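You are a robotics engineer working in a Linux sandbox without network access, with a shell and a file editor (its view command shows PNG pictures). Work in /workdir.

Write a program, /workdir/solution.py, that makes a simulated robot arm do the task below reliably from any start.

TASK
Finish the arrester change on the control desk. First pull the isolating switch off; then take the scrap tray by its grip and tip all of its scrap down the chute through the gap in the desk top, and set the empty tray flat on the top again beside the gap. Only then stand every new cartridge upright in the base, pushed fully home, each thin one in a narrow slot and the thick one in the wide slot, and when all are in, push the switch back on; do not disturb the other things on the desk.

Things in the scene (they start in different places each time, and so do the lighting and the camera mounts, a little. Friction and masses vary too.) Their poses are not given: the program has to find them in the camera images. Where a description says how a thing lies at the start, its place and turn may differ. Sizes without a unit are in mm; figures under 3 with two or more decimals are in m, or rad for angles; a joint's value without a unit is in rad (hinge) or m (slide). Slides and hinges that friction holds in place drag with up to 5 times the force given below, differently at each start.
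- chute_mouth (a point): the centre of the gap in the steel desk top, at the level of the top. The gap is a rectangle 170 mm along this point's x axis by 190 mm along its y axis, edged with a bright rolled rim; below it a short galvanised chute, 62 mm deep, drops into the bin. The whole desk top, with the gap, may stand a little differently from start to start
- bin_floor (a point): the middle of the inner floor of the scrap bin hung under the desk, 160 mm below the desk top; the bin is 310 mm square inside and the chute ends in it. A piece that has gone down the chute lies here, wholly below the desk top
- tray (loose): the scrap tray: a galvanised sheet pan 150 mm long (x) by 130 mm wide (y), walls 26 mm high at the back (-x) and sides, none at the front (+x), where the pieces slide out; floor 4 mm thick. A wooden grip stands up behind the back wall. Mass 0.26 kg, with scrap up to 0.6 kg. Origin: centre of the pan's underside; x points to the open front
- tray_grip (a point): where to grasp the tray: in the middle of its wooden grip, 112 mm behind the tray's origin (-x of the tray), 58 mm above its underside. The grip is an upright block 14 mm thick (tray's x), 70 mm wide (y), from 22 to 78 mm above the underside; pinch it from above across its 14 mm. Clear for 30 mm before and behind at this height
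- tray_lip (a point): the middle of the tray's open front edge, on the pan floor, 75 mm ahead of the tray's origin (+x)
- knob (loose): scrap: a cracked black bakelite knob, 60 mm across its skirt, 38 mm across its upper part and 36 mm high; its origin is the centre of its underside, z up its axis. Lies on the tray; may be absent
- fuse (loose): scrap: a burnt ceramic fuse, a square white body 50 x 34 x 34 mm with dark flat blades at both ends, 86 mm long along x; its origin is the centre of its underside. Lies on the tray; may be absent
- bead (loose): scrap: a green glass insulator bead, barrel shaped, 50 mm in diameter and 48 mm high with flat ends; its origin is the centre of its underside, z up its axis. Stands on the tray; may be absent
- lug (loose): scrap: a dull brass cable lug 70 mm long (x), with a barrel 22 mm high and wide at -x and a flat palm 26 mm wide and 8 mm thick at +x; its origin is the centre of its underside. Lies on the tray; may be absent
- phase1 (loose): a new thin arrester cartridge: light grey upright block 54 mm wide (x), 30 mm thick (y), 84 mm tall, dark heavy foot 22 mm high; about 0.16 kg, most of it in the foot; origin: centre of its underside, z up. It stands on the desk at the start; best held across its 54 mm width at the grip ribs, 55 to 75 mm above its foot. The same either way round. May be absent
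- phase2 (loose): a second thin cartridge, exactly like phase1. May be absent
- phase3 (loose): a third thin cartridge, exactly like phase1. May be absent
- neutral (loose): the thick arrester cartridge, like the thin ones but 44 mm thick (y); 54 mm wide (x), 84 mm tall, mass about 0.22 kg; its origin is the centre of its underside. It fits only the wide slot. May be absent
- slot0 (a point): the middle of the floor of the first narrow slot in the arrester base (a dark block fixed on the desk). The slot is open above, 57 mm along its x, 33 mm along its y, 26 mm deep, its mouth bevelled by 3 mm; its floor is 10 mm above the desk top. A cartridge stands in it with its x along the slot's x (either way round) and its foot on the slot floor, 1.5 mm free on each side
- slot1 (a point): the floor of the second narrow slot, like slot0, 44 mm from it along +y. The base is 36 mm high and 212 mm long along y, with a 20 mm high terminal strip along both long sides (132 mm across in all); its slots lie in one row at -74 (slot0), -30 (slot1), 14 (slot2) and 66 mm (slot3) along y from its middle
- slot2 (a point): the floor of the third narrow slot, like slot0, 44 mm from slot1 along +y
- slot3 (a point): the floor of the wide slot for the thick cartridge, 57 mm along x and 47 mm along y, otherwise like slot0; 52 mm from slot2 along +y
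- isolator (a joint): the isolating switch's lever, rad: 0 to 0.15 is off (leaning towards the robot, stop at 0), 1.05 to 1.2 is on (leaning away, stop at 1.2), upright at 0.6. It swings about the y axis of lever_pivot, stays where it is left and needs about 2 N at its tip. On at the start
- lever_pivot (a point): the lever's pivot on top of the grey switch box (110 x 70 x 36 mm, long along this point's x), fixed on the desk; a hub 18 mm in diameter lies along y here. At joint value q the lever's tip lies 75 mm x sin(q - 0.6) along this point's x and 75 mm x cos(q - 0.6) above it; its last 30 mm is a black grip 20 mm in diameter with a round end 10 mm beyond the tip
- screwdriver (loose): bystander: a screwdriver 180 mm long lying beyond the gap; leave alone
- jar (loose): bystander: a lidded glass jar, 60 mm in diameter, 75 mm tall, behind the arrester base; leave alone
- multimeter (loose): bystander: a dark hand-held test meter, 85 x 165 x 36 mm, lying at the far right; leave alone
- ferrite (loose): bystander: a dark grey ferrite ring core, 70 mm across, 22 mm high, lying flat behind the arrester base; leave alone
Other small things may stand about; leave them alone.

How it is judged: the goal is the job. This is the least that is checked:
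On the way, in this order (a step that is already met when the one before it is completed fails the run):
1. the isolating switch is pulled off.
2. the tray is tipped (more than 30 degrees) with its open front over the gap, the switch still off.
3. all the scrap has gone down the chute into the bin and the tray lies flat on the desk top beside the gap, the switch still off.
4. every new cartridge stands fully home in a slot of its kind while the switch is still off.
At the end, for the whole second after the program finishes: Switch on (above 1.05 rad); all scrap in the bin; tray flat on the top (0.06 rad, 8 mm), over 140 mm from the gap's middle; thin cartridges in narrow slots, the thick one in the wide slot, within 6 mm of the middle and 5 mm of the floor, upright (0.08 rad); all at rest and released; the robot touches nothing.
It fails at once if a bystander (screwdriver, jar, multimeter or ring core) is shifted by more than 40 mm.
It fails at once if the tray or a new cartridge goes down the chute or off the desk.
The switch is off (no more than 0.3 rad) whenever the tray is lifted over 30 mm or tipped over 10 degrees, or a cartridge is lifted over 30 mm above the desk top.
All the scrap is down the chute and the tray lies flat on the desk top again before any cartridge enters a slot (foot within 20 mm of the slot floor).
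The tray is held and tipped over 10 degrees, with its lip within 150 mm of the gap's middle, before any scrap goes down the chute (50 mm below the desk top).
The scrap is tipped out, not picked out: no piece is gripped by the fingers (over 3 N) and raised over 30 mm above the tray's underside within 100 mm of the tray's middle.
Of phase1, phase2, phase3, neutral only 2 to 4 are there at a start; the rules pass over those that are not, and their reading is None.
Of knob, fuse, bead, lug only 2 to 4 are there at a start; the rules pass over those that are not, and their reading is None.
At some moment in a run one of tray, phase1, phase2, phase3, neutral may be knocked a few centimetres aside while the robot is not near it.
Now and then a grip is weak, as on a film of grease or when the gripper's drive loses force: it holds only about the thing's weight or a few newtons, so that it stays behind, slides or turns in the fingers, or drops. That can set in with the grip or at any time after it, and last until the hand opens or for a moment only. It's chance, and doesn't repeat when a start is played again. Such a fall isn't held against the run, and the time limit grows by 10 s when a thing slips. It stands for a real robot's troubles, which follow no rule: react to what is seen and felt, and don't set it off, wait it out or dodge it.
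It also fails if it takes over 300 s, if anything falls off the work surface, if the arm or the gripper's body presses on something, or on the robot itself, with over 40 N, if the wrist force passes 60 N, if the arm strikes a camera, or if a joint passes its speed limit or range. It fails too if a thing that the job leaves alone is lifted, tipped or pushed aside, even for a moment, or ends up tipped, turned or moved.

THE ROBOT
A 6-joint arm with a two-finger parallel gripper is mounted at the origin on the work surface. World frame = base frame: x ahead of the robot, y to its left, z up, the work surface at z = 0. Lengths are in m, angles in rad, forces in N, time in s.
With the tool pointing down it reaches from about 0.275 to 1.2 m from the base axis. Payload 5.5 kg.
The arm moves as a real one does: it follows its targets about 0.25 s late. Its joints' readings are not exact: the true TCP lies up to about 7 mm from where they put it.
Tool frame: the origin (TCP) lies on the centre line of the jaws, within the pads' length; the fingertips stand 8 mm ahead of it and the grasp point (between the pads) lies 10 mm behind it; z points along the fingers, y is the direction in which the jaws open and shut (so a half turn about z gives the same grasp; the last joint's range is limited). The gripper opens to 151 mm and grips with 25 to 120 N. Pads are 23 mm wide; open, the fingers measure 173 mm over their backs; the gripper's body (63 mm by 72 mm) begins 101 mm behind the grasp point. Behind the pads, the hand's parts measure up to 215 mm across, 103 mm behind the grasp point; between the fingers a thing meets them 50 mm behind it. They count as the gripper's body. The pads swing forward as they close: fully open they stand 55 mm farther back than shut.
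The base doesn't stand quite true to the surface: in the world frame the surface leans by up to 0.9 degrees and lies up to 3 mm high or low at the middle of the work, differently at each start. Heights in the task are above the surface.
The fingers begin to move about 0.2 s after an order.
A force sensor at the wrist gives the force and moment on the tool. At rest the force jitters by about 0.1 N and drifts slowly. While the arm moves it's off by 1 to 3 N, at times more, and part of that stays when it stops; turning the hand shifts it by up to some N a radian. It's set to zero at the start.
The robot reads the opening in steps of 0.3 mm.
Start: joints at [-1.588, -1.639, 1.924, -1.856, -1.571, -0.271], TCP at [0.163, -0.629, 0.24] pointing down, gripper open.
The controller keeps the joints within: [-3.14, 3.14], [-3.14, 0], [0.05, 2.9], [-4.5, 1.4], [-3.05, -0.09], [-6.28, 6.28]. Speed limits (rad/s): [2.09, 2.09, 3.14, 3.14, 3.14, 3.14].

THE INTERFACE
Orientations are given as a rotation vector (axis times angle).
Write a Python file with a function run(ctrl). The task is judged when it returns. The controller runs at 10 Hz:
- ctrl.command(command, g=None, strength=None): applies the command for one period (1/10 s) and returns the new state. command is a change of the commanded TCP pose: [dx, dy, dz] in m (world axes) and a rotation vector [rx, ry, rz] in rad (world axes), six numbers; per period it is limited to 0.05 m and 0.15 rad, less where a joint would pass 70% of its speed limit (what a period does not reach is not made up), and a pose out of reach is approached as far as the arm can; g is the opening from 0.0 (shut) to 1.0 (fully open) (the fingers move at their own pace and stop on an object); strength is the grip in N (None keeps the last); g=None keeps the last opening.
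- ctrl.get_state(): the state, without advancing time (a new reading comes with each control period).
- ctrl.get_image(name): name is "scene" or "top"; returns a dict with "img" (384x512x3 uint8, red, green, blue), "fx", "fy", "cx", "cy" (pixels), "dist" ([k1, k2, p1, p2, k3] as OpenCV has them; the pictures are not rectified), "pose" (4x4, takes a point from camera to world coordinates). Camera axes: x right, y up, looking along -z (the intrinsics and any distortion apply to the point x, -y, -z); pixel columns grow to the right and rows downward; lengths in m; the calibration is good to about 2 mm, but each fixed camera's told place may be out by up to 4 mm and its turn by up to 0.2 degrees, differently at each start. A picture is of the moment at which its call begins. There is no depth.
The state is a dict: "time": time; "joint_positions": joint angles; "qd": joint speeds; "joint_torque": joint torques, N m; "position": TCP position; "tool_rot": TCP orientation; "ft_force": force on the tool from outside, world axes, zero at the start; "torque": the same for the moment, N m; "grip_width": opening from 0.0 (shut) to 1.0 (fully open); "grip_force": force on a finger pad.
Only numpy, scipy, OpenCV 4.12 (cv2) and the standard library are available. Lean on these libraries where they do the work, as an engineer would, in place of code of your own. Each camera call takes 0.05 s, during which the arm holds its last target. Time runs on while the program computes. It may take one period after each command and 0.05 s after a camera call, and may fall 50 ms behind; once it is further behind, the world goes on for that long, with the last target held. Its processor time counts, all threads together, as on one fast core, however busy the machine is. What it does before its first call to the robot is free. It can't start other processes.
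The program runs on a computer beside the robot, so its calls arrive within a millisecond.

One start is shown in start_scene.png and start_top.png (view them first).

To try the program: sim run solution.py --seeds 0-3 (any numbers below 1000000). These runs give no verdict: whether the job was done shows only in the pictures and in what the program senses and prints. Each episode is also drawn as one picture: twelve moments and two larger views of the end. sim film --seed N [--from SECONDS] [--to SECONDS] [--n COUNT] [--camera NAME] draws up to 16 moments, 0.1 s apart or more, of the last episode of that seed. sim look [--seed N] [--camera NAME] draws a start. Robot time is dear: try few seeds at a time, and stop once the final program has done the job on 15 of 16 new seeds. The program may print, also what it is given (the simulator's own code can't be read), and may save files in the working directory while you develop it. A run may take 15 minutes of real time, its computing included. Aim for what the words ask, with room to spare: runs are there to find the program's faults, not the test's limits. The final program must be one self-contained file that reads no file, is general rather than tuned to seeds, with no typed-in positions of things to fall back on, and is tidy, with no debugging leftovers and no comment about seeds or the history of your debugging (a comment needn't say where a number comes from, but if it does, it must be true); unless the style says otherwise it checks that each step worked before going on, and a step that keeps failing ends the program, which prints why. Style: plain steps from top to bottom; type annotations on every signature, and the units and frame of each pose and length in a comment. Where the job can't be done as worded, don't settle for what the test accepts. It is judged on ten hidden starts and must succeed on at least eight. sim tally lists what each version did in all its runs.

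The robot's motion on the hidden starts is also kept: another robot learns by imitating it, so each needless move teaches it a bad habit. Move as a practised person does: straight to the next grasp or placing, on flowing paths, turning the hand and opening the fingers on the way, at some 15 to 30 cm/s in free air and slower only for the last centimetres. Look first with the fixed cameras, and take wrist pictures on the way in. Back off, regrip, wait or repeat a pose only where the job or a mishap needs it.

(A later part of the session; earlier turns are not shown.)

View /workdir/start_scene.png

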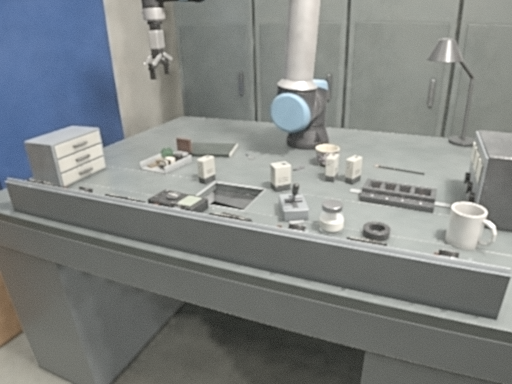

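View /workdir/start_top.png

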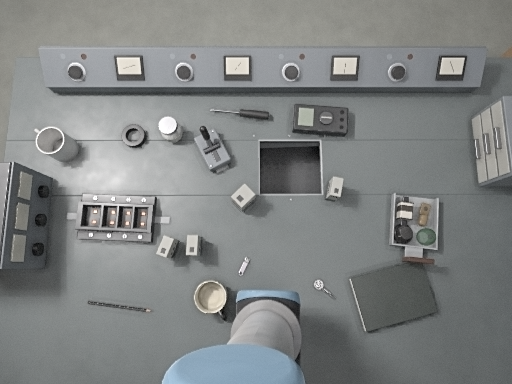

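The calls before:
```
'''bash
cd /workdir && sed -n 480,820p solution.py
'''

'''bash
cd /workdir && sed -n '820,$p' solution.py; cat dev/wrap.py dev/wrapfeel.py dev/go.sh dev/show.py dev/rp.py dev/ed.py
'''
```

```text
    """
    views = (top, scene)
    middle = make_pose(shape.boxes.mean((0, 1)))
    eye = top.pose[:3, 3]

    def score(thing: Thing) -> float:
        inside = clearance(apply(thing.pose @ middle, [0 * Z]), others) < 0.006
        return -1.0 if inside else 0.6 * match(top, thing, others) + 0.4 * match(scene, thing, others)

    def on_ray(thing: Thing, height: float) -> Thing:
        """The thing slid along the top camera's ray until its middle is at a height (m)."""
        centre = (thing.pose @ middle)[:3, 3]
        return replace(thing, pose=make_pose((eye - centre) * (height - centre[2]) / (eye - centre)[2]) @ thing.pose)

    def refined(thing: Thing) -> Thing:
        def moved(step: Array) -> Array:
            return thing.pose @ middle @ make_pose(step[:3], step[3:]) @ inverse(middle)
        step = fit([(view, view.edges_of(thing, others)) for view in views],
                   lambda step: [inverse(view.pose) @ moved(step) for view in views], np.repeat([0.008, 0.15], 3))
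        return replace(thing, pose=moved(step))

    best = (0.45, None)
    for x, y in [near[:2], *sorted(TILES, key=lambda tile: np.linalg.norm(tile - near[:2]))]:
        rough = []
        for tilt in tilts:
            guesses = [Thing(shape, level_pose(x, y, 0.04, yaw) @ make_pose(turn=tilt) @ inverse(middle))
                       for yaw in np.radians(np.arange(0, 360, 12))]
            rough += [thing for _, thing in search(top, guesses, 56, 0.04, 5)]
        rough = sorted(rough, key=lambda thing: -match(top, thing, others))[:30]
        placed = [max((on_ray(thing, height) for height in np.arange(-0.025, 0.09, 0.007)), key=score)
                  for thing in rough]
        for thing in map(refined, map(refined, sorted(placed, key=score)[-8:])):
            best = max(best, (score(thing), thing), key=lambda entry: entry[0])
        if best[0] > 0.55:
            break
    return best[1]


def outline_mask(view: View, things: Sequence[Thing], margin: int) -> Array:
    """The pixels that the things cover, grown by a margin in pixels."""
    mask = np.zeros(view.channels.shape[:2], np.uint8)
    for thing in things:
        corners = [corner for box in thing.shape.boxes for corner in product(*box.T)]
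        hull = cv2.convexHull(np.rint(view.project(apply(thing.pose, corners))).astype(np.int32))
        cv2.fillConvexPoly(mask, hull, 1)
    return cv2.dilate(mask, np.ones((2 * margin + 1,) * 2, np.uint8)) > 0


def map_free_desk(top: View, gap: Thing, movable: Sequence[Thing]) -> Array:
    """For each pixel of the top picture, how many pixels it is to the nearest thing that is not `movable`."""
    bright = cv2.GaussianBlur(np.log(top.channels[..., 0] + 25), (0, 0), 1.0)
    slope = np.hypot(cv2.Sobel(bright, -1, 1, 0, scale=1 / 8), cv2.Sobel(bright, -1, 0, 1, scale=1 / 8))
    busy = ((slope > 0.03) & ~outline_mask(top, movable, 5)).astype(np.uint8)
    for side in (-1, 1):    # the seams of the desk top run on from the gap's sides
        ends = top.project(apply(gap.pose, [(side * GAP_HALF[0], y, 0) for y in (-0.7, 0.7)]))
        cv2.line(busy, *np.rint(ends).astype(int).tolist(), 0, 5)
    _, labels, stats, _ = cv2.connectedComponentsWithStats(busy)
    busy[stats[labels, 4] < 15] = 0
    return cv2.distanceTransform(1 - busy, cv2.DIST_L2, 3)


def register(top: View, scene: View, things: Sequence[Thing]) -> tuple[Array, Array, Array, list[Thing]]:
    """Fit the desk's lean, both cameras' errors and the things' places to both pictures at once.

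    Takes views posed in the world frame. Returns the desk's pose in the world frame, the top
    and scene cameras' poses in the desk frame, and the things in the desk frame (m).
    """
    def frames(values: Array) -> tuple[Array, Array, Array]:
        middle = make_pose(things[0].pose[:3, 3])
        desk = middle @ make_pose(values[0] * Z, (*values[1:3], 0)) @ inverse(middle)
        return desk, *(inverse(desk) @ view.pose @ make_pose(error[:3], error[3:])
                       for view, error in zip((top, scene), values[3:15].reshape(2, 6)))

    def moved(values: Array) -> list[Thing]:
        return [slid(thing, step) for thing, step in zip(things, values[15:].reshape(-1, 3))]

    def place(values: Array) -> list[Array]:
        poses = [thing.pose for thing in moved(values)]
        return [camera @ pose for camera in map(inverse, frames(values)[1:]) for pose in poses]

    spread = np.array([0.003, 0.007, 0.007, *([0.002] * 3 + [0.0017] * 3) * 2, *[0.01, 0.01, 0.1] * len(things)])
    reach = 7   # pixels by which the scene picture may be off at first
    overall = sum(match_maps(scene, [thing], reach, things)[0] for thing in things)
    row, column = np.subtract(np.unravel_index(overall.argmax(), overall.shape), reach)
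    start = np.zeros(len(spread))
    start[12:14] = row / scene.shot["fy"], column / scene.shot["fx"]
    pairs = [(view, view.edges_of(thing, things)) for view in (top, scene) for thing in things]
    values = fit(pairs, place, spread, start)
    return *frames(values), moved(values)


# ---------------------------------------------------------------------------- the robot

# The hand frame sits at the TCP; the jaws shut along its x, and its z points back up the fingers.
TOOL_IN_HAND = np.array([[0, 1, 0, 0], [1, 0, 0, 0], [0, 0, -1, 0], [0, 0, 0, 1.0]])
HALF_TURN = make_pose(turn=np.pi * Z)
PERIOD = 0.1            # s
STROKE = 0.151          # m, the full opening
TRAVEL = 0.155          # m above the desk top: a TCP height at which the fingers clear everything
FAST, NEAR, CREEP = 0.27, 0.14, 0.010       # m/s: in free air, close to things, feeling for contact
FORCE_LIMIT = 45.0      # N, at which any move is broken off


def pad_setback(opening: float) -> float:
    """How far (m) the pads stand back from their shut place at an opening (m): they swing on 80 mm links."""
    return 0.08 - np.sqrt(0.08 ** 2 - (opening / 2) ** 2)


def hand_points(opening: float) -> Array:
    """Points (m, hand frame) on the outside of the fingers and their knuckles at an opening (m)."""
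    profile = ((0, 12, -8), (11, 12, -8), (11, 12, 10), (11, 12, 26),      # mm: out from the pad, half width, up
               (22, 15, 33), (5, 21, 41), (20, 21, 41), (33, 21, 41), (33, 21, 56))
    return np.array([(side * (opening / 2 + out * MM), y * MM, pad_setback(opening) + up * MM)
                     for side in (1, -1) for out, half, up in profile for y in np.linspace(-half, half, 4)])


class Robot:
    """The arm, the gripper and the cameras, all in the desk frame.

    Moves shift a goal along straight lines. The arm is sent the goal's running mean, so one
    move flows into the next, and a move returns while the hand is still on its way.
    """

    def __init__(self, ctrl: Any, desk: Array, cameras: dict[str, Array]) -> None:
        self.ctrl = ctrl
        self.desk = desk            # desk frame to world frame, m
        self.cameras = cameras      # camera to desk frame, m
        self.state = ctrl.get_state()
        self.goal = self.coordinates(self.hand, 0.0)
        self.recent = deque([self.goal] * 4, maxlen=4)
        self.sent = self.hand       # hand pose last commanded, desk frame
        self.opening, self.strength = STROKE, 40.0      # m, N
        self.held_width: float | None = None            # m, while something is carried
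        self.grip_sagged = False                        # whether this grip has lost force at any time

    @property
    def hand(self) -> Array:
        """The hand's measured pose (m, desk frame)."""
        return inverse(self.desk) @ make_pose(self.state["position"], self.state["tool_rot"]) @ TOOL_IN_HAND

    @property
    def target(self) -> Array:
        """The pose (m, desk frame) that the hand is heading for."""
        return self.pose_of(self.goal)

    @property
    def force(self) -> Array:
        """Force (N, desk axes) on the tool."""
        return self.state["ft_force"] @ self.desk[:3, :3]

    @property
    def moment(self) -> Array:
        """Moment (N m, desk axes) at the wrist."""
        return self.state["torque"] @ self.desk[:3, :3]

    @property
    def width(self) -> float:
        """The measured opening (m)."""
        return self.state["grip_width"] * STROKE

    @staticmethod
    def coordinates(pose: Array, near_yaw: float) -> Array:
        """x, y, z (m), yaw, pitch, roll (rad) of a pose, with the yaw unwrapped towards `near_yaw`."""
        yaw, pitch, roll = Rotation.from_matrix(pose[:3, :3]).as_euler("ZYX")
        return np.array([*pose[:3, 3], near_yaw + wrap(yaw - near_yaw), pitch, roll])

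    @staticmethod
    def pose_of(coordinates: Array) -> Array:
        return make_pose(coordinates[:3], Rotation.from_euler("ZYX", coordinates[3:]).as_rotvec())

    def can_turn(self, yaw_change: float) -> bool:
        """Whether the last joint keeps well inside its range if the hand turns by this much (rad)."""
        last_joint = self.state["joint_positions"][5]
        return abs(last_joint - yaw_change) < max(4.4, abs(last_joint))

    def turning_effort(self, pose: Array) -> float:
        """How far (rad) the hand must turn to a pose (desk frame); infinite if the last joint cannot."""
        change = wrap(yaw_of(pose) - self.goal[3])
        return abs(change) if self.can_turn(change) else np.inf

    def handiest(self, grasp: Array) -> Array:
        """Of a hand pose (desk frame) and its half turn, the one that takes less turning."""
        return min(grasp, grasp @ HALF_TURN, key=self.turning_effort)

    def tick(self) -> None:
        """Run one control period; raises Mishap on a blow or a lost load."""
        self.recent.append(self.goal)
        pose = self.pose_of(np.mean(self.recent, 0))
        turn = Rotation.from_matrix(pose[:3, :3] @ self.sent[:3, :3].T).as_rotvec()
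        step = np.array([pose[:3, 3] - self.sent[:3, 3], turn]) @ self.desk[:3, :3].T
        before = np.linalg.norm(self.force)
        self.state = self.ctrl.command(step.ravel(), self.opening / STROKE, self.strength)
        self.sent = pose
        if before < FORCE_LIMIT < np.linalg.norm(self.force):
            self.halt()
            raise Mishap("the hand ran into something")
        if self.held_width is not None:
            self.grip_sagged |= bool(self.state["grip_force"] < 0.6 * self.strength)
            if abs(self.width - self.held_width) > 0.005:
                self.held_width = None
                self.goal = np.mean(self.recent, 0)
                raise Mishap("the load slipped from the fingers")

    def move(self, *poses: Array, speed: float = FAST, until: Callable[[], bool] | None = None) -> bool:
        """Lead the hand through poses (m, desk frame) at a speed (m/s); True if `until` stopped it."""
        path = [self.goal]
        for pose in poses:
            path.append(self.coordinates(pose, path[-1][3]))
        legs = np.diff(path, axis=0)
        turn_rate = min(1.2, 0.2 + 4 * speed)      # rad/s
        times = np.cumsum([0, *np.maximum(np.linalg.norm(legs[:, :3], axis=1) / speed,
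                                          np.linalg.norm(legs[:, 3:], axis=1) / turn_rate) + 1e-6])
        periods = max(1, int(np.ceil(times[-1] / PERIOD - 0.1)))
        for time in np.linspace(0, times[-1], periods + 1)[1:]:
            self.goal = np.array([np.interp(time, times, column) for column in np.transpose(path)])
            self.tick()
            if until and until():
                self.halt()
                return True
        return False

    def halt(self) -> None:
        """Stop where the hand is now."""
        self.goal = self.coordinates(self.hand, self.goal[3])
        self.recent.extend([self.goal] * 4)

    def catch_up(self, within: float = 0.001, until: Callable[[], bool] | None = None) -> bool:
        """Let the hand come within a distance (m) of its goal; True if `until` stopped it."""
        for _ in range(12):
            error = self.coordinates(self.hand, self.goal[3]) - self.goal
            if np.linalg.norm(error * (1, 1, 1, 0.15, 0.15, 0.15)) < within:
                break
            self.tick()
            if until and until():
                self.halt()
                return True
        return False

    def touch(self, *legs: tuple[Array, float], threshold: float = 5.0) -> bool:
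        """Follow legs of (pose in m in the desk frame, speed in m/s); True if a push from below (N) stopped it."""
        free = self.force[2]

        def pressed() -> bool:
            return bool(self.force[2] - free > threshold)
        return any(self.move(pose, speed=speed, until=pressed) for pose, speed in legs) or self.catch_up(0.002, pressed)

    def close(self, width: float, strength: float, tolerance: float = 0.005) -> None:
        """Grip with a strength (N) something of the given width (m); raises Mishap if it is not there."""
        self.opening, self.strength = 0.0, strength
        for _ in range(12):
            self.tick()
            if self.state["grip_force"] > 0.6 * strength:
                break
        if abs(self.width - width) > tolerance:
            raise Mishap("the fingers did not close on the thing")
        self.held_width, self.grip_sagged = self.width, False

    def release(self, opening: float) -> None:
        """Open the fingers to `opening` (m) and wait until they have let go."""
        loose = min(self.width + 0.004, opening - 0.001)
        self.opening, self.held_width = opening, None
        for _ in range(8):
            self.tick()
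            if self.width > loose:
                break

    def arm_balls(self) -> Array:
        """Centres and radii (m, desk frame) of balls that cover the arm and the gripper's body."""
        swing, shoulder, elbow = self.state["joint_positions"][:3]
        rise = np.array([[np.cos(angle), 0, -np.sin(angle)] for angle in (shoulder, shoulder + elbow)])
        at_shoulder = 0.181 * Z
        at_elbow = at_shoulder + 0.613 * rise[0]
        at_wrist = at_elbow + 0.572 * rise[1]
        joints = apply(inverse(self.desk) @ make_pose(turn=swing * Z),
                       [at_shoulder + 0.176 * Y, at_elbow + 0.176 * Y, at_elbow + 0.04 * Y,
                        at_wrist + 0.04 * Y, at_wrist + 0.174 * Y])
        chain = np.c_[[*joints, *apply(self.hand, [0.39 * Z, 0.08 * Z])],
                      (0.08, 0.08, 0.07, 0.06, 0.065, 0.065, 0.06)]
        return np.vstack([np.linspace(a, b, 10) for a, b in zip(chain, chain[1:])])

    def look(self, camera: str) -> View:
        return View(self.ctrl.get_image(camera), self.cameras[camera], self.arm_balls())


# ---------------------------------------------------------------------------- the first look

# Rotation vectors (rad, own frame) of the ways in which a dropped thing may lie.
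TUMBLES = [0 * X, *(sign * angle * X for angle in (0.35, 0.8, 1.2, np.pi / 2) for sign in (1, -1)),
           *(sign * angle * Y for angle in (0.35, np.pi / 2) for sign in (1, -1))]
TRAY_TILTS = [0.3 * X, -0.3 * X, *(angle * Y for angle in (-0.3, 0, 0.3, 0.6, 0.9))]


@dataclass
class Bench:
    """What is known of the desk; all poses in m in the desk frame."""
    gap: Thing
    base: Thing
    switch: Thing
    lever: Thing
    tray: Thing
    loose: list[Thing]              # cartridges still to be fitted
    seated: dict[int, Thing]        # cartridges that are home, by slot
    first_view: View                # the top picture at the start
    free_map: Array                 # see map_free_desk
    missed: Thing | None = None         # a thing that the scene camera has already failed to make out
    slot_error: Array | None = None     # m, base frame: how far the slots were felt from where they were seen

    def things(self, but: Thing | None = None) -> list[Thing]:
        known = (self.base, self.switch, self.lever, self.tray, *self.loose, *self.seated.values())
        return [thing for thing in known if thing is not but]

    def update(self, old: Thing, new: Thing) -> None:
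        self.tray = new if old is self.tray else self.tray
        self.loose = [new if thing is old else thing for thing in self.loose]

    def seat(self, cartridge: Thing, slot: int) -> None:
        self.loose.remove(cartridge)
        self.seated[slot] = replace(cartridge, pose=self.slot_pose(slot))

    def slot_pose(self, slot: int) -> Array:
        """The middle of a slot's floor."""
        return self.base.pose @ make_pose((0, SLOT_Y[slot] * MM, SLOT_FLOOR))

    def free_room(self, points: Array) -> float:
        """Least distance (m, roughly) from points on the desk (m, desk frame) to any clutter."""
        columns, rows = np.rint(self.first_view.project(points * (1, 1, 0))).astype(int).T
        return float(self.free_map[rows.clip(0, 383), columns.clip(0, 511)].min()) * 0.003


def survey(ctrl: Any) -> tuple[Robot, Bench]:
    """Find everything with the fixed cameras, and with it the desk's lean and the cameras' errors."""
    top, scene = (View(shot, shot["pose"], np.zeros((0, 4))) for shot in map(ctrl.get_image, ("top", "scene")))
    found = {"gap": scan(top, GAP, 0.0, 6, 3)[0], "arrester base": scan(top, BASE, 0.028, 30, 3)[0],
             "switch": scan(top, SWITCH, 0.036, 48, 6)[0], "tray": find_tray(top)}
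    for name, (score, _) in found.items():
        if score < 0.45:
            raise Failure(f"the {name} is not to be seen")
    fixed = [settle([top], thing) for _, thing in found.values()]
    cartridges = [thing for thing in find_upright(top) if distance(thing, fixed[3]) > 0.075]
    kinds = [thing.shape for thing in cartridges]
    if len(kinds) < 2 or kinds.count(THIN) > 3 or kinds.count(THICK) > 1:
```

```text
    if len(kinds) < 2 or kinds.count(THIN) > 3 or kinds.count(THICK) > 1:
        raise Failure(f"{kinds.count(THIN)} thin and {kinds.count(THICK)} thick cartridges are to be seen")
    desk, top_pose, scene_pose, (gap, base, switch, tray, *loose) = register(top, scene, fixed + cartridges)
    top = replace(top, pose=top_pose)
    return (Robot(ctrl, desk, {"top": top_pose, "scene": scene_pose}),
            Bench(gap, base, switch, lever_at(switch, ON), tray, loose, {}, top,
                  map_free_desk(top, gap, [tray, *loose])))


def in_place(top: View, thing: Thing) -> bool:
    """Whether the top picture shows the tray, or a standing cartridge, where it is believed to be."""
    if thing.shape is TRAY:
        return match(top, thing) > 0.5
    return tilt_of(thing.pose) < 0.05 and match(top, replace(thing, shape=lid_of(thing.shape))) > 0.72


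def follow_knocks(top: View, bench: Bench, things: Sequence[Thing]) -> None:
    """Bring up to date those of the things that the top picture shows in full."""
    for thing in things:
        if top.sees(apply(thing.pose, thing.shape.edges[::5, :3]), []).all() and not in_place(top, thing):
            bench.update(thing, track(top, thing, bench.things(but=thing)) or thing)


def approach(robot: Robot, bench: Bench, thing: Thing, grasp: Array) -> tuple[Thing, Array]:
    """Bring the hand over a grasp (hand pose, m, desk frame), looking on the way in for a knock.

    Returns the thing and the grasp as they now are.
    """
    robot.move(grasp @ make_pose(0.105 * Z))
    robot.move(grasp @ make_pose(0.08 * Z), speed=0.09)
    now = track(robot.look("scene"), thing, bench.things(but=thing))
    if now is None and thing is not bench.missed:
        bench.missed = thing
        raise Mishap("a thing is not seen where it was")
    if now not in (thing, None):
        print("A thing has been knocked aside; following it.")
        bench.update(thing, now)
        thing, grasp = now, now.pose @ inverse(thing.pose) @ grasp
        robot.move(grasp @ make_pose(0.08 * Z), speed=NEAR)
        robot.catch_up(0.015)
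    return thing, grasp


def stand_clear(robot: Robot) -> None:
    """Let go, rise, and swing the arm to the right, where it hides none of the work from the top camera."""
    robot.release(min(robot.width + 0.024, STROKE))
    robot.move(robot.target @ make_pose(0.05 * Z), speed=NEAR)
    x, y, z, yaw = robot.goal[:4]
    bearings, radii = np.linspace((np.arctan2(y, x), np.hypot(x, y)), (-1.25, 0.58), 6).T
    robot.move(*[level_pose(radius * np.cos(bearing), radius * np.sin(bearing), max(z, 0.22),
                            yaw + bearing - bearings[0]) for bearing, radius in zip(bearings, radii)])
    robot.catch_up(0.02)


def take_stock(robot: Robot, bench: Bench, mishap: Mishap) -> None:
    """After a mishap, find again whatever is no longer where it was."""
    print(f"Mishap: {mishap}; taking a fresh look.")
    where = robot.hand[:3, 3]
    stand_clear(robot)
    top, scene = robot.look("top"), robot.look("scene")
    lost = [thing for thing in (bench.tray, *bench.loose) if not in_place(top, thing)]
    for thing in list(lost):
        others = [other for other in bench.things() if other not in lost]
        found = find_fallen(top, scene, thing.shape, where, TRAY_TILTS if thing is bench.tray else TUMBLES, others)
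        if found is None:
            raise Failure(f"{'the tray' if thing is bench.tray else 'a cartridge'} cannot be found any more")
        if tilt_of(found.pose) < 0.1 and abs(found.pose[2, 3]) < 0.005:
            found = settle([top, scene], replace(found, pose=level_pose(*found.pose[:2, 3], 0, yaw_of(found.pose))), others)
        bench.update(thing, found)
        for slot in ([3] if found.shape is THICK else range(3) if found.shape is THIN else []):
            if np.linalg.norm((found.pose - bench.slot_pose(slot))[:3, 3]) < 0.005 and tilt_of(found.pose) < 0.1:
                bench.seat(found, slot)


# ---------------------------------------------------------------------------- the switch

def push_lever(robot: Robot, bench: Bench, stop: float) -> bool:
    """Push the lever over with the back of the shut fingers; True if its stop was felt."""
    side = 1 if stop == OFF else -1     # of the pivot, along the switch's x, where the push starts
    onward = -side * bench.switch.pose[:3, 0]
    # Leaning the hand back makes the fingers lift the lever's round end instead of jamming on it.
    frame = make_pose(bench.switch.pose[:3, 3], 0.3 * np.cross(onward, Z)) @ level_pose(
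        0, 0, 0, yaw_of(robot.handiest(bench.switch.pose)))

    def hand_at(back: float, height: float) -> Array:
        """Hand pose `back` m before the pivot and `height` m above the desk top."""
        return make_pose(-back * onward + height * Z) @ frame

    drags = []

    def note_drag() -> bool:
        drags.append(-robot.force @ onward)
        return drags[-1] > 28

    robot.opening = 0.0
    robot.move(hand_at(0.086, TRAVEL))
    robot.move(hand_at(0.084, 0.108), speed=NEAR)
    jammed = (robot.move(hand_at(0.080, 0.095), hand_at(0.070, 0.095), hand_at(0.052, 0.106), speed=0.045,
                         until=note_drag)
              or robot.move(hand_at(0.030, 0.110), hand_at(0.008, 0.107), speed=0.08, until=note_drag)
              or robot.move(hand_at(-0.003, 0.103), speed=0.025, until=note_drag))
    limit = np.clip(np.median(drags[-5:]), 3, 13) + 7       # N: clearly more than the lever's friction
    felt = jammed or robot.move(hand_at(-0.032, 0.094), speed=0.016, until=lambda: -robot.force @ onward > limit)
    felt = felt and (robot.hand - frame)[:3, 3] @ onward > 0.002
    back = make_pose(-0.008 * onward + 0.01 * Z) @ robot.target
    robot.move(back, raised(back, TRAVEL), speed=NEAR)
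    bench.lever = lever_at(bench.switch, stop)
    return felt


def throw_switch(robot: Robot, bench: Bench, stop: float) -> None:
    """Set the switch to OFF or ON."""
    for _ in range(3):
        if push_lever(robot, bench, stop):
            return
        print("The lever's stop was not felt; pushing again.")
    raise Failure("the lever does not reach its stop")


# ---------------------------------------------------------------------------- the tray

TRAY_GRASP = make_pose(TRAY_GRIP - 0.010 * Z)   # hand pose, m, tray frame
TRAY_OPENING = 0.040    # m
TRAY_POINTS = np.array([*product(np.linspace(-75, 75, 8), np.linspace(-65, 65, 7), [0]),     # m, tray frame
                        *product((-97,), (-30, 0, 30), [5]), *product((-120,), (-35, 0, 35), [15])]) * MM


def glide(start: Array, end: Array, turn: float, height: float) -> list[Array]:
    """Level poses (m, desk frame) from one place to another at a height (m), turning by `turn` (rad)."""
    return [level_pose(*(start[:2, 3] + share * (end - start)[:2, 3]), height, yaw_of(start) + share * turn)
            for share in np.linspace(0, 1, 11)]


def tipped(level: Array, lip_height: float, tilt: float) -> list[Array]:
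    """Tray poses (m, desk frame) that tip it by `tilt` (rad) about its lip while the lip sinks to a height (m)."""
    lip = level @ make_pose(TRAY_LIP)
    return [raised(lip, lip[2, 3] + share * (lip_height - lip[2, 3])) @ make_pose(turn=share * tilt * Y)
            @ make_pose(-TRAY_LIP) for share in np.linspace(0, 1, 8)[1:]]


def tray_clearance(bench: Bench, poses: Sequence[Array]) -> float:
    """Least distance (m) from the tray, at any of the poses (desk frame), to the other things."""
    near = [thing for thing in bench.things(but=bench.tray)
            if min(np.linalg.norm((thing.pose - pose)[:2, 3]) for pose in poses) < 0.25]
    return clearance(np.array([apply(pose, TRAY_POINTS) for pose in poses]), near)


def lowest_glide(bench: Bench, start: Array, end: Array, turn: float) -> list[Array]:
    """The glide of the tray that stays lowest and yet clears everything."""
    for height in (0.06, 0.105, 0.135):     # m: over flat things, over cartridges, over the lever
        path = glide(start, end, turn, height)
        if tray_clearance(bench, path) > 0.02:
            break
    return path


def plan_pour(robot: Robot, bench: Bench, tilt: float) -> tuple[list[Array], list[Array]]:
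    """Tray poses (m, desk frame) for the way to the gap and for the tipping, with the least effort."""
    plans = []
    for side, skew in product((0, 1), (-0.25, 0.0, 0.25)):      # from the robot's side of the gap, or its right
        heading = make_pose(turn=side * np.pi / 2 * Z)
        level = (bench.gap.pose @ heading @ make_pose(turn=skew * Z)
                 @ make_pose((0.046 - GAP_HALF[side]) * X - TRAY_LIP[0] * X))
        short = wrap(yaw_of(level) - yaw_of(bench.tray.pose))
        for turn in filter(robot.can_turn, (short, short - np.sign(short) * 2 * np.pi)):
            if abs(turn) < 4.5:
                way = lowest_glide(bench, bench.tray.pose, level, turn)
                for lip_height in (0.02, 0.045, 0.07, way[-1][2, 3]):
                    tipping = tipped(way[-1], lip_height, tilt)
                    if tray_clearance(bench, tipping) > 0.015:
                        break
                effort = (abs(turn) + 4 * np.linalg.norm((level - bench.tray.pose)[:2, 3]) + 1.5 * abs(skew)
                          + 35 * way[0][2, 3] + 25 * lip_height)
                plans.append((effort, way, tipping))
    _, way, tipping = min(plans, key=lambda plan: plan[0])
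    return way, tipping


def plan_parking(robot: Robot, bench: Bench, level: Array) -> Array:
    """A free place (tray pose, m, desk frame) beside the gap, handy from the pouring pose `level`."""
    places = [(np.hypot(x, y) + 0.12 * abs(turn), level_pose(level[0, 3] + x, level[1, 3] + y, 0, yaw_of(level) + turn))
              for x, y, turn in product(np.arange(-0.2, 0.11, 0.025), np.arange(-0.35, 0.01, 0.025),
                                        (-0.8, -0.4, 0, 0.4, 0.8))]
    for _, place in sorted(places, key=lambda entry: entry[0]):
        points = apply(place, TRAY_POINTS)
        from_gap = abs(apply(inverse(bench.gap.pose), points)[:, :2]) - GAP_HALF
        if (from_gap.max(1).min() > 0.05 and np.linalg.norm(points, axis=1).min() > 0.36
                and bench.free_room(points) > 0.018 and tray_clearance(bench, [place]) > 0.045):
            return place
    return bench.tray.pose


def scrap_colours(view: View, ground: float) -> Array:
    """Pixels that are as green, as brassy or as dark as scrap is, against a background grey level."""
    bright, red = cv2.GaussianBlur(view.channels, (0, 0), 1.0).transpose(2, 0, 1)
    red = red - np.median(red)
    return (abs(red) > 28) | (bright < 0.4 * ground)


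def tray_is_empty(view: View, tray: Thing) -> bool:
    """Whether the part of the tray's floor that shows is free of scrap."""
    floor = apply(tray.pose, np.array(list(product(range(-58, 66, 4), range(-48, 49, 4), [4]))) * MM)
    columns, rows = np.rint(view.project(floor[view.sees(floor, [tray])])).astype(int).T
    if len(rows) == 0:
        return True
    return scrap_colours(view, np.percentile(view.channels[rows, columns, 0], 80))[rows, columns].sum() < 20


def tray_sits_firm(robot: Robot, bench: Bench, hand: Array) -> bool:
    """False if the grip has sagged or the tray is seen to have shifted; `hand` is in the tray's frame (m)."""
    at_hand = robot.hand
    guesses = [Thing(TRAY, at_hand @ make_pose(turn=turn * X) @ inverse(hand)) for turn in (0, -0.5, -0.25, 0.25, 0.5)]
    maps = match_maps(robot.look("scene"), guesses, 10, bench.things(but=bench.tray))
    return not robot.grip_sagged and bool(maps.max() < max(maps[0, 7:14, 7:14].max() + 0.2, 0.45))


def pour(robot: Robot, bench: Bench, tilt: float) -> bool:
    """Take the tray, tip it by `tilt` (rad) over the gap and park it; True if it was tipped and is empty."""
    robot.opening = TRAY_OPENING
    tray, grasp = approach(robot, bench, bench.tray, robot.handiest(bench.tray.pose @ TRAY_GRASP))
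    robot.move(grasp, speed=NEAR)
    robot.catch_up(0.006)
    robot.close(0.012, 90)
    hand = inverse(tray.pose) @ grasp       # m, tray frame

    def carry(poses: Sequence[Array], speed: float) -> None:
        robot.move(*[pose @ hand for pose in poses], speed=speed)

    follow_knocks(robot.look("top"), bench, bench.loose)
    if tilt_of(tray.pose) > 0.1:            # it hangs in the gap or leans on something: draw it out first
        bench.tray = replace(tray, pose=make_pose(0.04 * Z) @ tray.pose @ make_pose(-0.07 * X))
        carry([bench.tray.pose], 0.08)
    way, tipping = plan_pour(robot, bench, tilt)
    parking = plan_parking(robot, bench, way[-1])
    way_back = lowest_glide(bench, way[-1], parking, wrap(yaw_of(parking) - yaw_of(way[-1])))
    carry(way[:1], 0.12)
    carry(way[1:], 0.22)

    firm = was_tipped = tray_sits_firm(robot, bench, hand)
    height = max(way[0][2, 3], way_back[0][2, 3]) + (0 if firm else 0.03)
    if firm:
        carry(tipping, 0.12)
        robot.catch_up(0.003)
        firm = tray_sits_firm(robot, bench, hand)
        height += 0 if firm else 0.03
        carry(tipped(raised(way[-1], height), apply(tipping[-1], TRAY_LIP)[2], tilt)[-2::-1], 0.22)
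    carry([raised(pose, height) for pose in way_back], 0.22)

    margin = 0.012 if firm else 0.05        # m above the desk top, where the creeping starts
    carry([raised(parking, margin + 0.012)], 0.11)
    if not robot.touch((raised(parking, margin - 0.003) @ hand, 0.04), (raised(parking, -0.012) @ hand, 0.012),
                       threshold=7):
        raise Mishap("the tray was not felt to touch the desk")
    robot.release(TRAY_OPENING)
    bench.tray = Thing(TRAY, parking)
    if not firm:
        raise Mishap("the tray slid in the fingers")
    top = robot.look("top")
    bench.tray = track(top, bench.tray, bench.things(but=bench.tray)) or bench.tray
    follow_knocks(top, bench, bench.loose)
    robot.move(raised(robot.target, TRAVEL - 0.02), speed=0.2)
    return was_tipped and tray_is_empty(top, bench.tray)


def empty_tray(robot: Robot, bench: Bench) -> None:
    """Get all the scrap down the chute and leave the tray flat beside the gap."""
    tilt = 0.8      # rad
    for _ in range(5):
        try:
            if pour(robot, bench, tilt):
                return
            print("Scrap is left on the tray; tipping it more steeply.")
            tilt = 1.1
        except Mishap as mishap:
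            take_stock(robot, bench, mishap)
    raise Failure("the tray could not be emptied")


# ---------------------------------------------------------------------------- the cartridges

CARTRIDGE_WIDTH = 0.054     # m
RIBS = 0.065 * Z            # m, cartridge frame: the middle of the grip ribs
QUARTER_TURN = make_pose(turn=np.pi / 2 * Z)
FINGERS = make_shape([], [((33, 0, 20), (16, 31, 56)), ((-33, 0, 20), (16, 31, 56)),
                          ((0, 0, 80), (120, 46, 80))])     # hand frame, shut on a cartridge


@dataclass(frozen=True)
class Grasp:
    pose: Array     # of the hand, m, desk frame
    width: float    # m, between the pads
< truncated lines 292-375 >
...pose in its frame (m).

    Held from the side, it is set down leaning a little, and its heavy foot rights it.
    """
    lean = make_pose(turn=unit(np.cross(hand[:3, 2], Z)) * max(tilt_of(hand) - 0.95, 0))
    corners = apply(lean, list(product(*cartridge.shape.boxes[0].T)))
    lean = make_pose(-corners[:, 2].min() * Z) @ lean
    places = []
    for x, y, yaw in product(np.arange(0.34, 0.5, 0.03), np.arange(-0.3, 0.36, 0.03), np.arange(8) * np.pi / 4):
        pose = level_pose(x, y, 0, yaw) @ lean @ hand
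        turn = wrap(yaw_of(pose) - robot.goal[3])
        if robot.can_turn(turn) and np.linalg.norm(apply(pose, 0.39 * Z)[:2]) > 0.4:    # the wrist keeps its distance
            places.append((np.hypot(x - robot.goal[0], y - robot.goal[1]) + 0.05 * abs(turn), level_pose(x, y, 0, yaw)))
    others = bench.things(but=cartridge)
    for _, place in sorted(places, key=lambda entry: entry[0]):
        if (bench.free_room(place[None, :3, 3]) > 0.06 and clearance(place[:3, 3] + 0.02 * Z, others) > 0.075
                and clearance(apply(place @ lean @ hand, np.outer((0.05, 0.1, 0.15), Z)), others) > 0.08):
            break
    else:
        raise Failure("there is no free spot for a cartridge")
    over = raised(place, 0.135) @ lean @ hand
    robot.move(raised(robot.target, over[2, 3]), speed=NEAR)
    robot.move(over, speed=0.12)
    robot.move(raised(place, 0.035) @ lean @ hand, speed=0.1)
    robot.catch_up(0.008)
    robot.touch((raised(place, -0.012) @ lean @ hand, 0.012))
    robot.release(robot.width + 0.03)
    robot.move(robot.target @ make_pose(0.07 * Z), speed=0.08)
    robot.move(level_pose(*robot.goal[:2], TRAVEL + 0.02, robot.goal[3]), speed=NEAR)
    bench.update(cartridge, replace(cartridge, pose=place))


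def sight_in_hand(robot: Robot, bench: Bench, cartridge: Thing, hand: Array) -> Array:
    """The hand's pose (m) in the held cartridge's frame, as the scene camera sees it; `hand` is the guess.

    The camera looks nearly along the jaws' travel, so it sees just what the jaws do not fix.
    """
    at_hand = robot.hand
    view = robot.look("scene")
    hiding = [Thing(FINGERS, at_hand), *bench.things(but=cartridge)]
    pose = at_hand @ inverse(hand)
    size = (52, thickness(cartridge) / MM - 2.4, 21)    # mm: blur makes the dark foot look a little smaller
    foot = make_shape([block_outline((0, 0, 11), size, DARK, (X, -X, Y, -Y, Z, -Z), spacing=3)], [])

    reach = 10      # pixels
    matches = match_maps(view, [Thing(foot, pose)], reach, hiding)[0]
    shifts = np.stack(np.meshgrid(*[np.arange(-reach, reach + 1)] * 2), -1)
    best = np.unravel_index((matches - 0.015 * np.linalg.norm(shifts, axis=-1)).argmax(), matches.shape)
    if matches[best] < 0.35:
        return hand
    pixels = view.project(apply(pose, MM * np.array([0 * Y, Y, Z])))
    start = pose @ make_pose((0, *MM * np.linalg.solve((pixels[1:] - pixels[0]).T, shifts[best])))
    slide = fit([(view, view.edges_of(Thing(foot, start), hiding))],
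                lambda slide: [inverse(view.pose) @ start @ make_pose((0, *slide))], np.array([0.005, 0.005]))
    return inverse(start @ make_pose((0, *slide))) @ at_hand


def feel_for_slot(robot: Robot, bench: Bench, cartridge: Thing, hand: Array, mouth: Array, lean: int) -> Array:
    """Dip a corner of the tilted foot into the slot, slide it to both walls, and straighten it there.

    `mouth` is the cartridge's pose (m, desk frame) when standing level with the slot's mouth,
    as believed; `lean` is the sign along the base's y of the way to tilt. Returns the true `mouth`.
    """
    walls = np.array([bench.base.pose[:3, 0], lean * bench.base.pose[:3, 1]])   # directions towards the two walls
    tilts = np.array([0.13, 0.18])      # rad, towards each wall
    insets = np.array([0.007, 0.003])   # m, of the corner from its place by each wall
    depth = 0.004                       # m, that the corner dips below the mouth
    corner = mouth[:3, 3] + np.array([CARTRIDGE_WIDTH, thickness(cartridge)]) / 2 @ walls
    tilted = make_pose(corner, np.cross(Z, tilts @ walls)) @ make_pose(-corner) @ mouth @ hand

    def dipped(height: float) -> Array:
        return make_pose(height * Z - insets @ walls) @ tilted

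    robot.move(dipped(0.008), speed=0.1)
    robot.catch_up(0.010)
    if not robot.touch((dipped(-0.016), CREEP), threshold=4):
        raise Mishap("the cartridge gives way in the fingers")
    robot.move(make_pose(0.0012 * Z) @ robot.target)
    for _ in range(4):
        robot.tick()

    for way, tilt in zip(walls, tilts):
        free = robot.moment

        def push() -> float:
            """Force (N) from the wall; the moment at the wrist, 0.44 m up, shows it far more finely."""
            return float((robot.moment - free) @ np.cross(Z, way)) / 0.44

        if not robot.move(make_pose(0.022 * way) @ robot.target, speed=0.013, until=lambda: push() > 0.8):
            raise Mishap("the slot's wall was not felt")
        flex = push() / 7000    # m: the hand gives by 1 mm to 7 N
        robot.move(make_pose((depth * tilt - 0.0015 - flex) * way) @ robot.target)
        robot.tick()
    felt = (robot.target - tilted)[:3, 3]
    robot.move(make_pose(felt) @ mouth @ hand, speed=0.04, until=lambda: np.linalg.norm(robot.force) > 12)
    return make_pose(felt + depth * Z) @ mouth


def push_home(robot: Robot, hand: Array, mouth: Array) -> bool:
    """Lower the cartridge through its pose `mouth` (m, desk frame) until it stops; True if on the slot's floor."""
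    depth = BASE_TOP - SLOT_FLOOR
    legs = [(make_pose(-down * Z) @ mouth @ hand, speed)
            for down, speed in ((0.006, CREEP), (depth - 0.005, 0.03), (depth + 0.009, CREEP))]
    if not robot.touch(*legs):
        raise Mishap("the cartridge gives way in the fingers")
    return bool((robot.hand @ inverse(hand))[2, 3] < mouth[2, 3] - depth + 0.006)


def foot_shows(scene: View, bench: Bench, slot: int) -> bool:
    """Whether a dark foot shows above the slot's mouth, where a cartridge that is home is light."""
    front = apply(bench.slot_pose(slot), np.array(list(product([28], (-6, 0, 6), (35, 56)))) * MM)
    low, high = scene.sample(scene.project(front[None]))[0, :, 0].reshape(3, 2).mean(0)
    return bool(scene.sees(front, [bench.lever, *bench.loose]).all() and low < 0.65 * high)


def fit_cartridge(robot: Robot, bench: Bench, cartridge: Thing, hand: Array) -> None:
    """Push the held cartridge home in a slot of its kind; `hand` is the hand's pose in its frame (m)."""
    thin_left = sum(thing.shape is THIN for thing in bench.loose)
    slot = 3 if cartridge.shape is THICK else [k for k in range(3) if k not in bench.seated][thin_left - 1]
    seen = raised(bench.slot_pose(slot), BASE_TOP)
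    seen = min(seen, seen @ HALF_TURN, key=lambda pose: robot.turning_effort(pose @ hand))
    mouth = seen if bench.slot_error is None else make_pose(bench.slot_error) @ seen
    route = [pose @ hand for pose in carry_route(bench, cartridge.pose, mouth)]
    robot.move(route[0], speed=0.2)
    robot.move(*route[1:])
    robot.move(raised(mouth, 0.085) @ hand, speed=0.09)
    robot.catch_up(0.018)
    hand = sight_in_hand(robot, bench, cartridge, hand)

    # The arm is less accurate than the slots are wide, so the first cartridge feels for its slot.
    home = False
    if bench.slot_error is not None:
        robot.move(make_pose(0.012 * Z) @ mouth @ hand, speed=0.1)
        robot.move(make_pose(0.004 * Z) @ mouth @ hand, speed=0.03)
        home = push_home(robot, hand, mouth)
    for _ in range(2):
        height = (robot.target @ inverse(hand))[2, 3] - mouth[2, 3]
        if home or height < -0.008 or robot.grip_sagged and height < 0.006:
            break
        if height < 0.006:
            robot.move(make_pose((0.008 - height) * Z) @ robot.target, speed=0.05)
        mouth = feel_for_slot(robot, bench, cartridge, hand, mouth, 1 if slot - 1 in bench.seated else -1)
        home = push_home(robot, hand, mouth)
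    if not home:
        if (robot.target @ inverse(hand))[2, 3] > mouth[2, 3] - 0.008:     # deeper in, it may as well be let go
            stand_on_desk(robot, bench, cartridge, hand)
        raise Mishap("a cartridge does not go home")
    floor = (robot.hand @ inverse(hand))[2, 3]
    if not robot.grip_sagged:
        bench.slot_error = np.array([*(mouth - seen)[:2, 3], floor - SLOT_FLOOR])

    robot.release(CARTRIDGE_WIDTH + 0.022)
    follow_knocks(robot.look("top"), bench, [thing for thing in (bench.tray, *bench.loose) if thing is not cartridge])
    robot.move(raised(robot.target, TRAVEL), speed=0.17)
    if foot_shows(robot.look("scene"), bench, slot):
        raise Mishap("a cartridge stands proud of its slot")
    bench.seat(cartridge, slot)


def fit_cartridges(robot: Robot, bench: Bench) -> None:
    """Stand every cartridge in the base, those first that lie in the way or that the fingers get at best."""
    def lateness(thing: Thing) -> tuple[bool, float, float]:
        on_base = clearance(apply(thing.pose, np.outer((0, 0.04, 0.08), Z)), [bench.base]) < 0.012
        return (not on_base, -min(choose_grasp(bench, thing).room, 0.011),
                float(np.linalg.norm(thing.pose[:2, 3] - robot.goal[:2])))

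    for _ in range(len(bench.loose) + 7):
        try:
            cartridge, grasp = pick_up(robot, bench, min(bench.loose, key=lateness))
            place = fit_cartridge if grasp.fits else stand_on_desk
            place(robot, bench, cartridge, inverse(cartridge.pose) @ grasp.pose)
        except Mishap as mishap:
            take_stock(robot, bench, mishap)
        if not bench.loose:
            return
    raise Failure("the cartridges could not all be fitted")


# ---------------------------------------------------------------------------- the job

def run(ctrl: Any) -> None:
    cv2.setNumThreads(1)
    try:
        robot, bench = survey(ctrl)
        throw_switch(robot, bench, OFF)
        empty_tray(robot, bench)
        fit_cartridges(robot, bench)
        throw_switch(robot, bench, ON)
        robot.catch_up()
    except (Failure, Mishap) as reason:
        print(f"Stopped: {reason}.")
    else:
        print("The arrester change is done.")
import sys,traceback; sys.path[:0]=['/workdir/dev','/workdir']
import numpy as np, solution as S
from rec import Rec
def run(ctrl,hook=None):
    c=Rec(ctrl);keep={};np.set_printoptions(precision=1,suppress=True)
    sv=S.survey
    def survey(x):
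        r,b=sv(x);keep.update(r=r,b=b,poses=[t.pose for t in(b.gap,b.base,b.switch,b.tray,*b.loose)],kinds=[t.shape is S.THICK for t in b.loose]);return r,b
    S.survey=survey
    tk=S.Robot.tick
    def tick(s):
        try: tk(s)
        finally:
            if c.log: c.log[-1].update(m=s.coordinates(s.hand,s.goal[3]),tgt=s.coordinates(s.sent,s.goal[3]))
    S.Robot.tick=tick
    def trace(name,fmt=None):
        if not hasattr(S,name): return
        f=getattr(S,name)
        def g(*a,**k):
            i=len(c.log);c.notes.append((name,i,len(c.imgs)))
            if hook: hook(name,c,keep)
            o=f(*a,**k)
            if name in('sight_in_hand','feel_for_slot'): c.notes.append((name+'_io',(a[2].shape is S.THICK,a[3],o,a[4] if len(a)>4 else None),len(c.imgs)))
            if fmt: print(f'[{i}-{len(c.log)}] {name}',fmt(a,o))
            return o
        setattr(S,name,g)
    trace('push_lever',lambda a,o:o);trace('lever_angle',lambda a,o:round(o,2));trace('tray_is_empty',lambda a,o:o);trace('pour',lambda a,o:o);trace('tray_sits_firm',lambda a,o:o);trace('foot_shows',lambda a,o:o);trace('find_fallen',lambda a,o:o and (o.pose[:3,3]*1e3,round(S.tilt_of(o.pose),2)));trace('pick_up')
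    trace('sight_in_hand',lambda a,o:(S.inverse(o)@a[3])[:3,3]*1e3);trace('feel_for_slot',lambda a,o:(o-a[4])[:3,3]*1e3);trace('push_home',lambda a,o:'%s %.1f lat'%(o,1e3*((a[0].hand@S.inverse(a[1]))[2,3]-a[2][2,3]))+str(np.mean([l['torque'][:2] for l in c.log[-7:-3]],0)[::-1]*[-1,1]/.44))
    for n in('carry_route','plan_pour','stand_clear','take_stock','stand_on_desk','gather_scrap'): trace(n)
    try: S.run(c)
    except Exception: print(traceback.format_exc()[-900:])
    finally:
        try: c.get_image('top');c.get_image('scene')
        except BaseException: pass
        c.save(desk=keep['r'].desk,cams=list(keep['r'].cameras.values()),poses=keep['poses'],kinds=keep['kinds'],notes=c.notes)
import sys; sys.path[:0]=['/workdir/dev','/workdir']
import wrap, solution as S
def hook(name,c,keep):
    if name=='carry_route': keep['b'].slot_error=None
def run(ctrl):
    f=S.fit_cartridge
    def g(robot,bench,*a):
        bench.slot_error=None;return f(robot,bench,*a)
    S.fit_cartridge=g
    def stop(r,b,m): raise S.Failure(str(m))
    S.take_stock=stop
    wrap.run(ctrl)
# usage: go.sh program seeds
sim run $1 --seeds $2 | python3 -c "
import sys,re,os
s=None
for l in sys.stdin:
    m=re.match(r'seed (\d+)',l)
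    if m: s=int(m[1])
    if 'KEY' in l: os.rename('data/r%s.pkl'%l.split()[1],'data/run%d.pkl'%s)
    else: print(l,end='')
"
import pickle,sys,numpy as np
np.set_printoptions(precision=1,suppress=True,linewidth=220,floatmode='fixed')
d=pickle.load(open(f'/workdir/data/run{sys.argv[1]}.pkl','rb'))
for r in sys.argv[2:]:
    a,b=map(int,r.split(':'))
    for i in range(a,min(b,len(d['log']))):
        l=d['log'][i];print(i,'%.2f'%l['time'],l['m'][:3]*1e3,'e',(l['tgt']-l['m'])[:3]*1e3,'F',l['ft_force'],'T',l['torque']*100,'w %.1f f %.0f'%(l['grip_width']*151,l['grip_force']))
    print()
import sys,pickle,os; sys.path[:0]=['/workdir/dev','/workdir']
os.environ['OPENBLAS_NUM_THREADS']='1'
import solution as S
from solution import *
from draw import overlay
np.set_printoptions(precision=2,suppress=True,linewidth=200);cv2.setNumThreads(1)
class C:
    def get_state(s): return s.st
    def get_image(s,n): return s.im
class Run:
    def __init__(s,path):
        s.d=d=pickle.load(open(path,'rb'));s.c=C();s.c.st=d['imgs'][0][1]
        s.r=Robot(s.c,d['desk'],dict(zip(('top','scene'),d['cams'])))
        P=d['poses'];s.gap,s.base,s.sw,s.tray=[Thing(a,b) for a,b in zip((GAP,BASE,SWITCH,TRAY),P)]
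        s.carts=[Thing(THICK if k else THIN,p) for k,p in zip(d['kinds'],P[4:])]
    def view(s,k):
        n,s.r.state,s.c.im=s.d['imgs'][k];return s.r.look(n)
    def at(s,name): return [(i,k) for n,i,k in s.d['notes'] if n==name]
def crop(v,things,p,w=40,h=45,k=5,others=None):
    u=np.clip(v.project(p).astype(int),(w,h),(511-w,383-h));return overlay(S,v,things,(u[0]-w,u[1]-h,u[0]+w,u[1]+h),k,others)
def grid(o,n,name='/tmp/a.png'):
    o=o+[o[0]*0]*(-len(o)%n);cv2.imwrite(name,np.vstack([np.hstack(o[i:i+n]) for i in range(0,len(o),n)]))
class Ed:
    def __init__(s,p='/workdir/solution.py'): s.p=p;s.t=open(p).read()
    def r(s,a,b,n=1):
        assert s.t.count(a)>=1,('missing',a);assert n==0 or s.t.count(a)==n,('count',s.t.count(a),a);s.t=s.t.replace(a,b)
    def between(s,a,b,new):
        i=s.t.index(a);j=s.t.index(b,i+1);s.t=s.t[:i]+new+s.t[j:]
    def save(s): open(s.p,'w').write(s.t)
```

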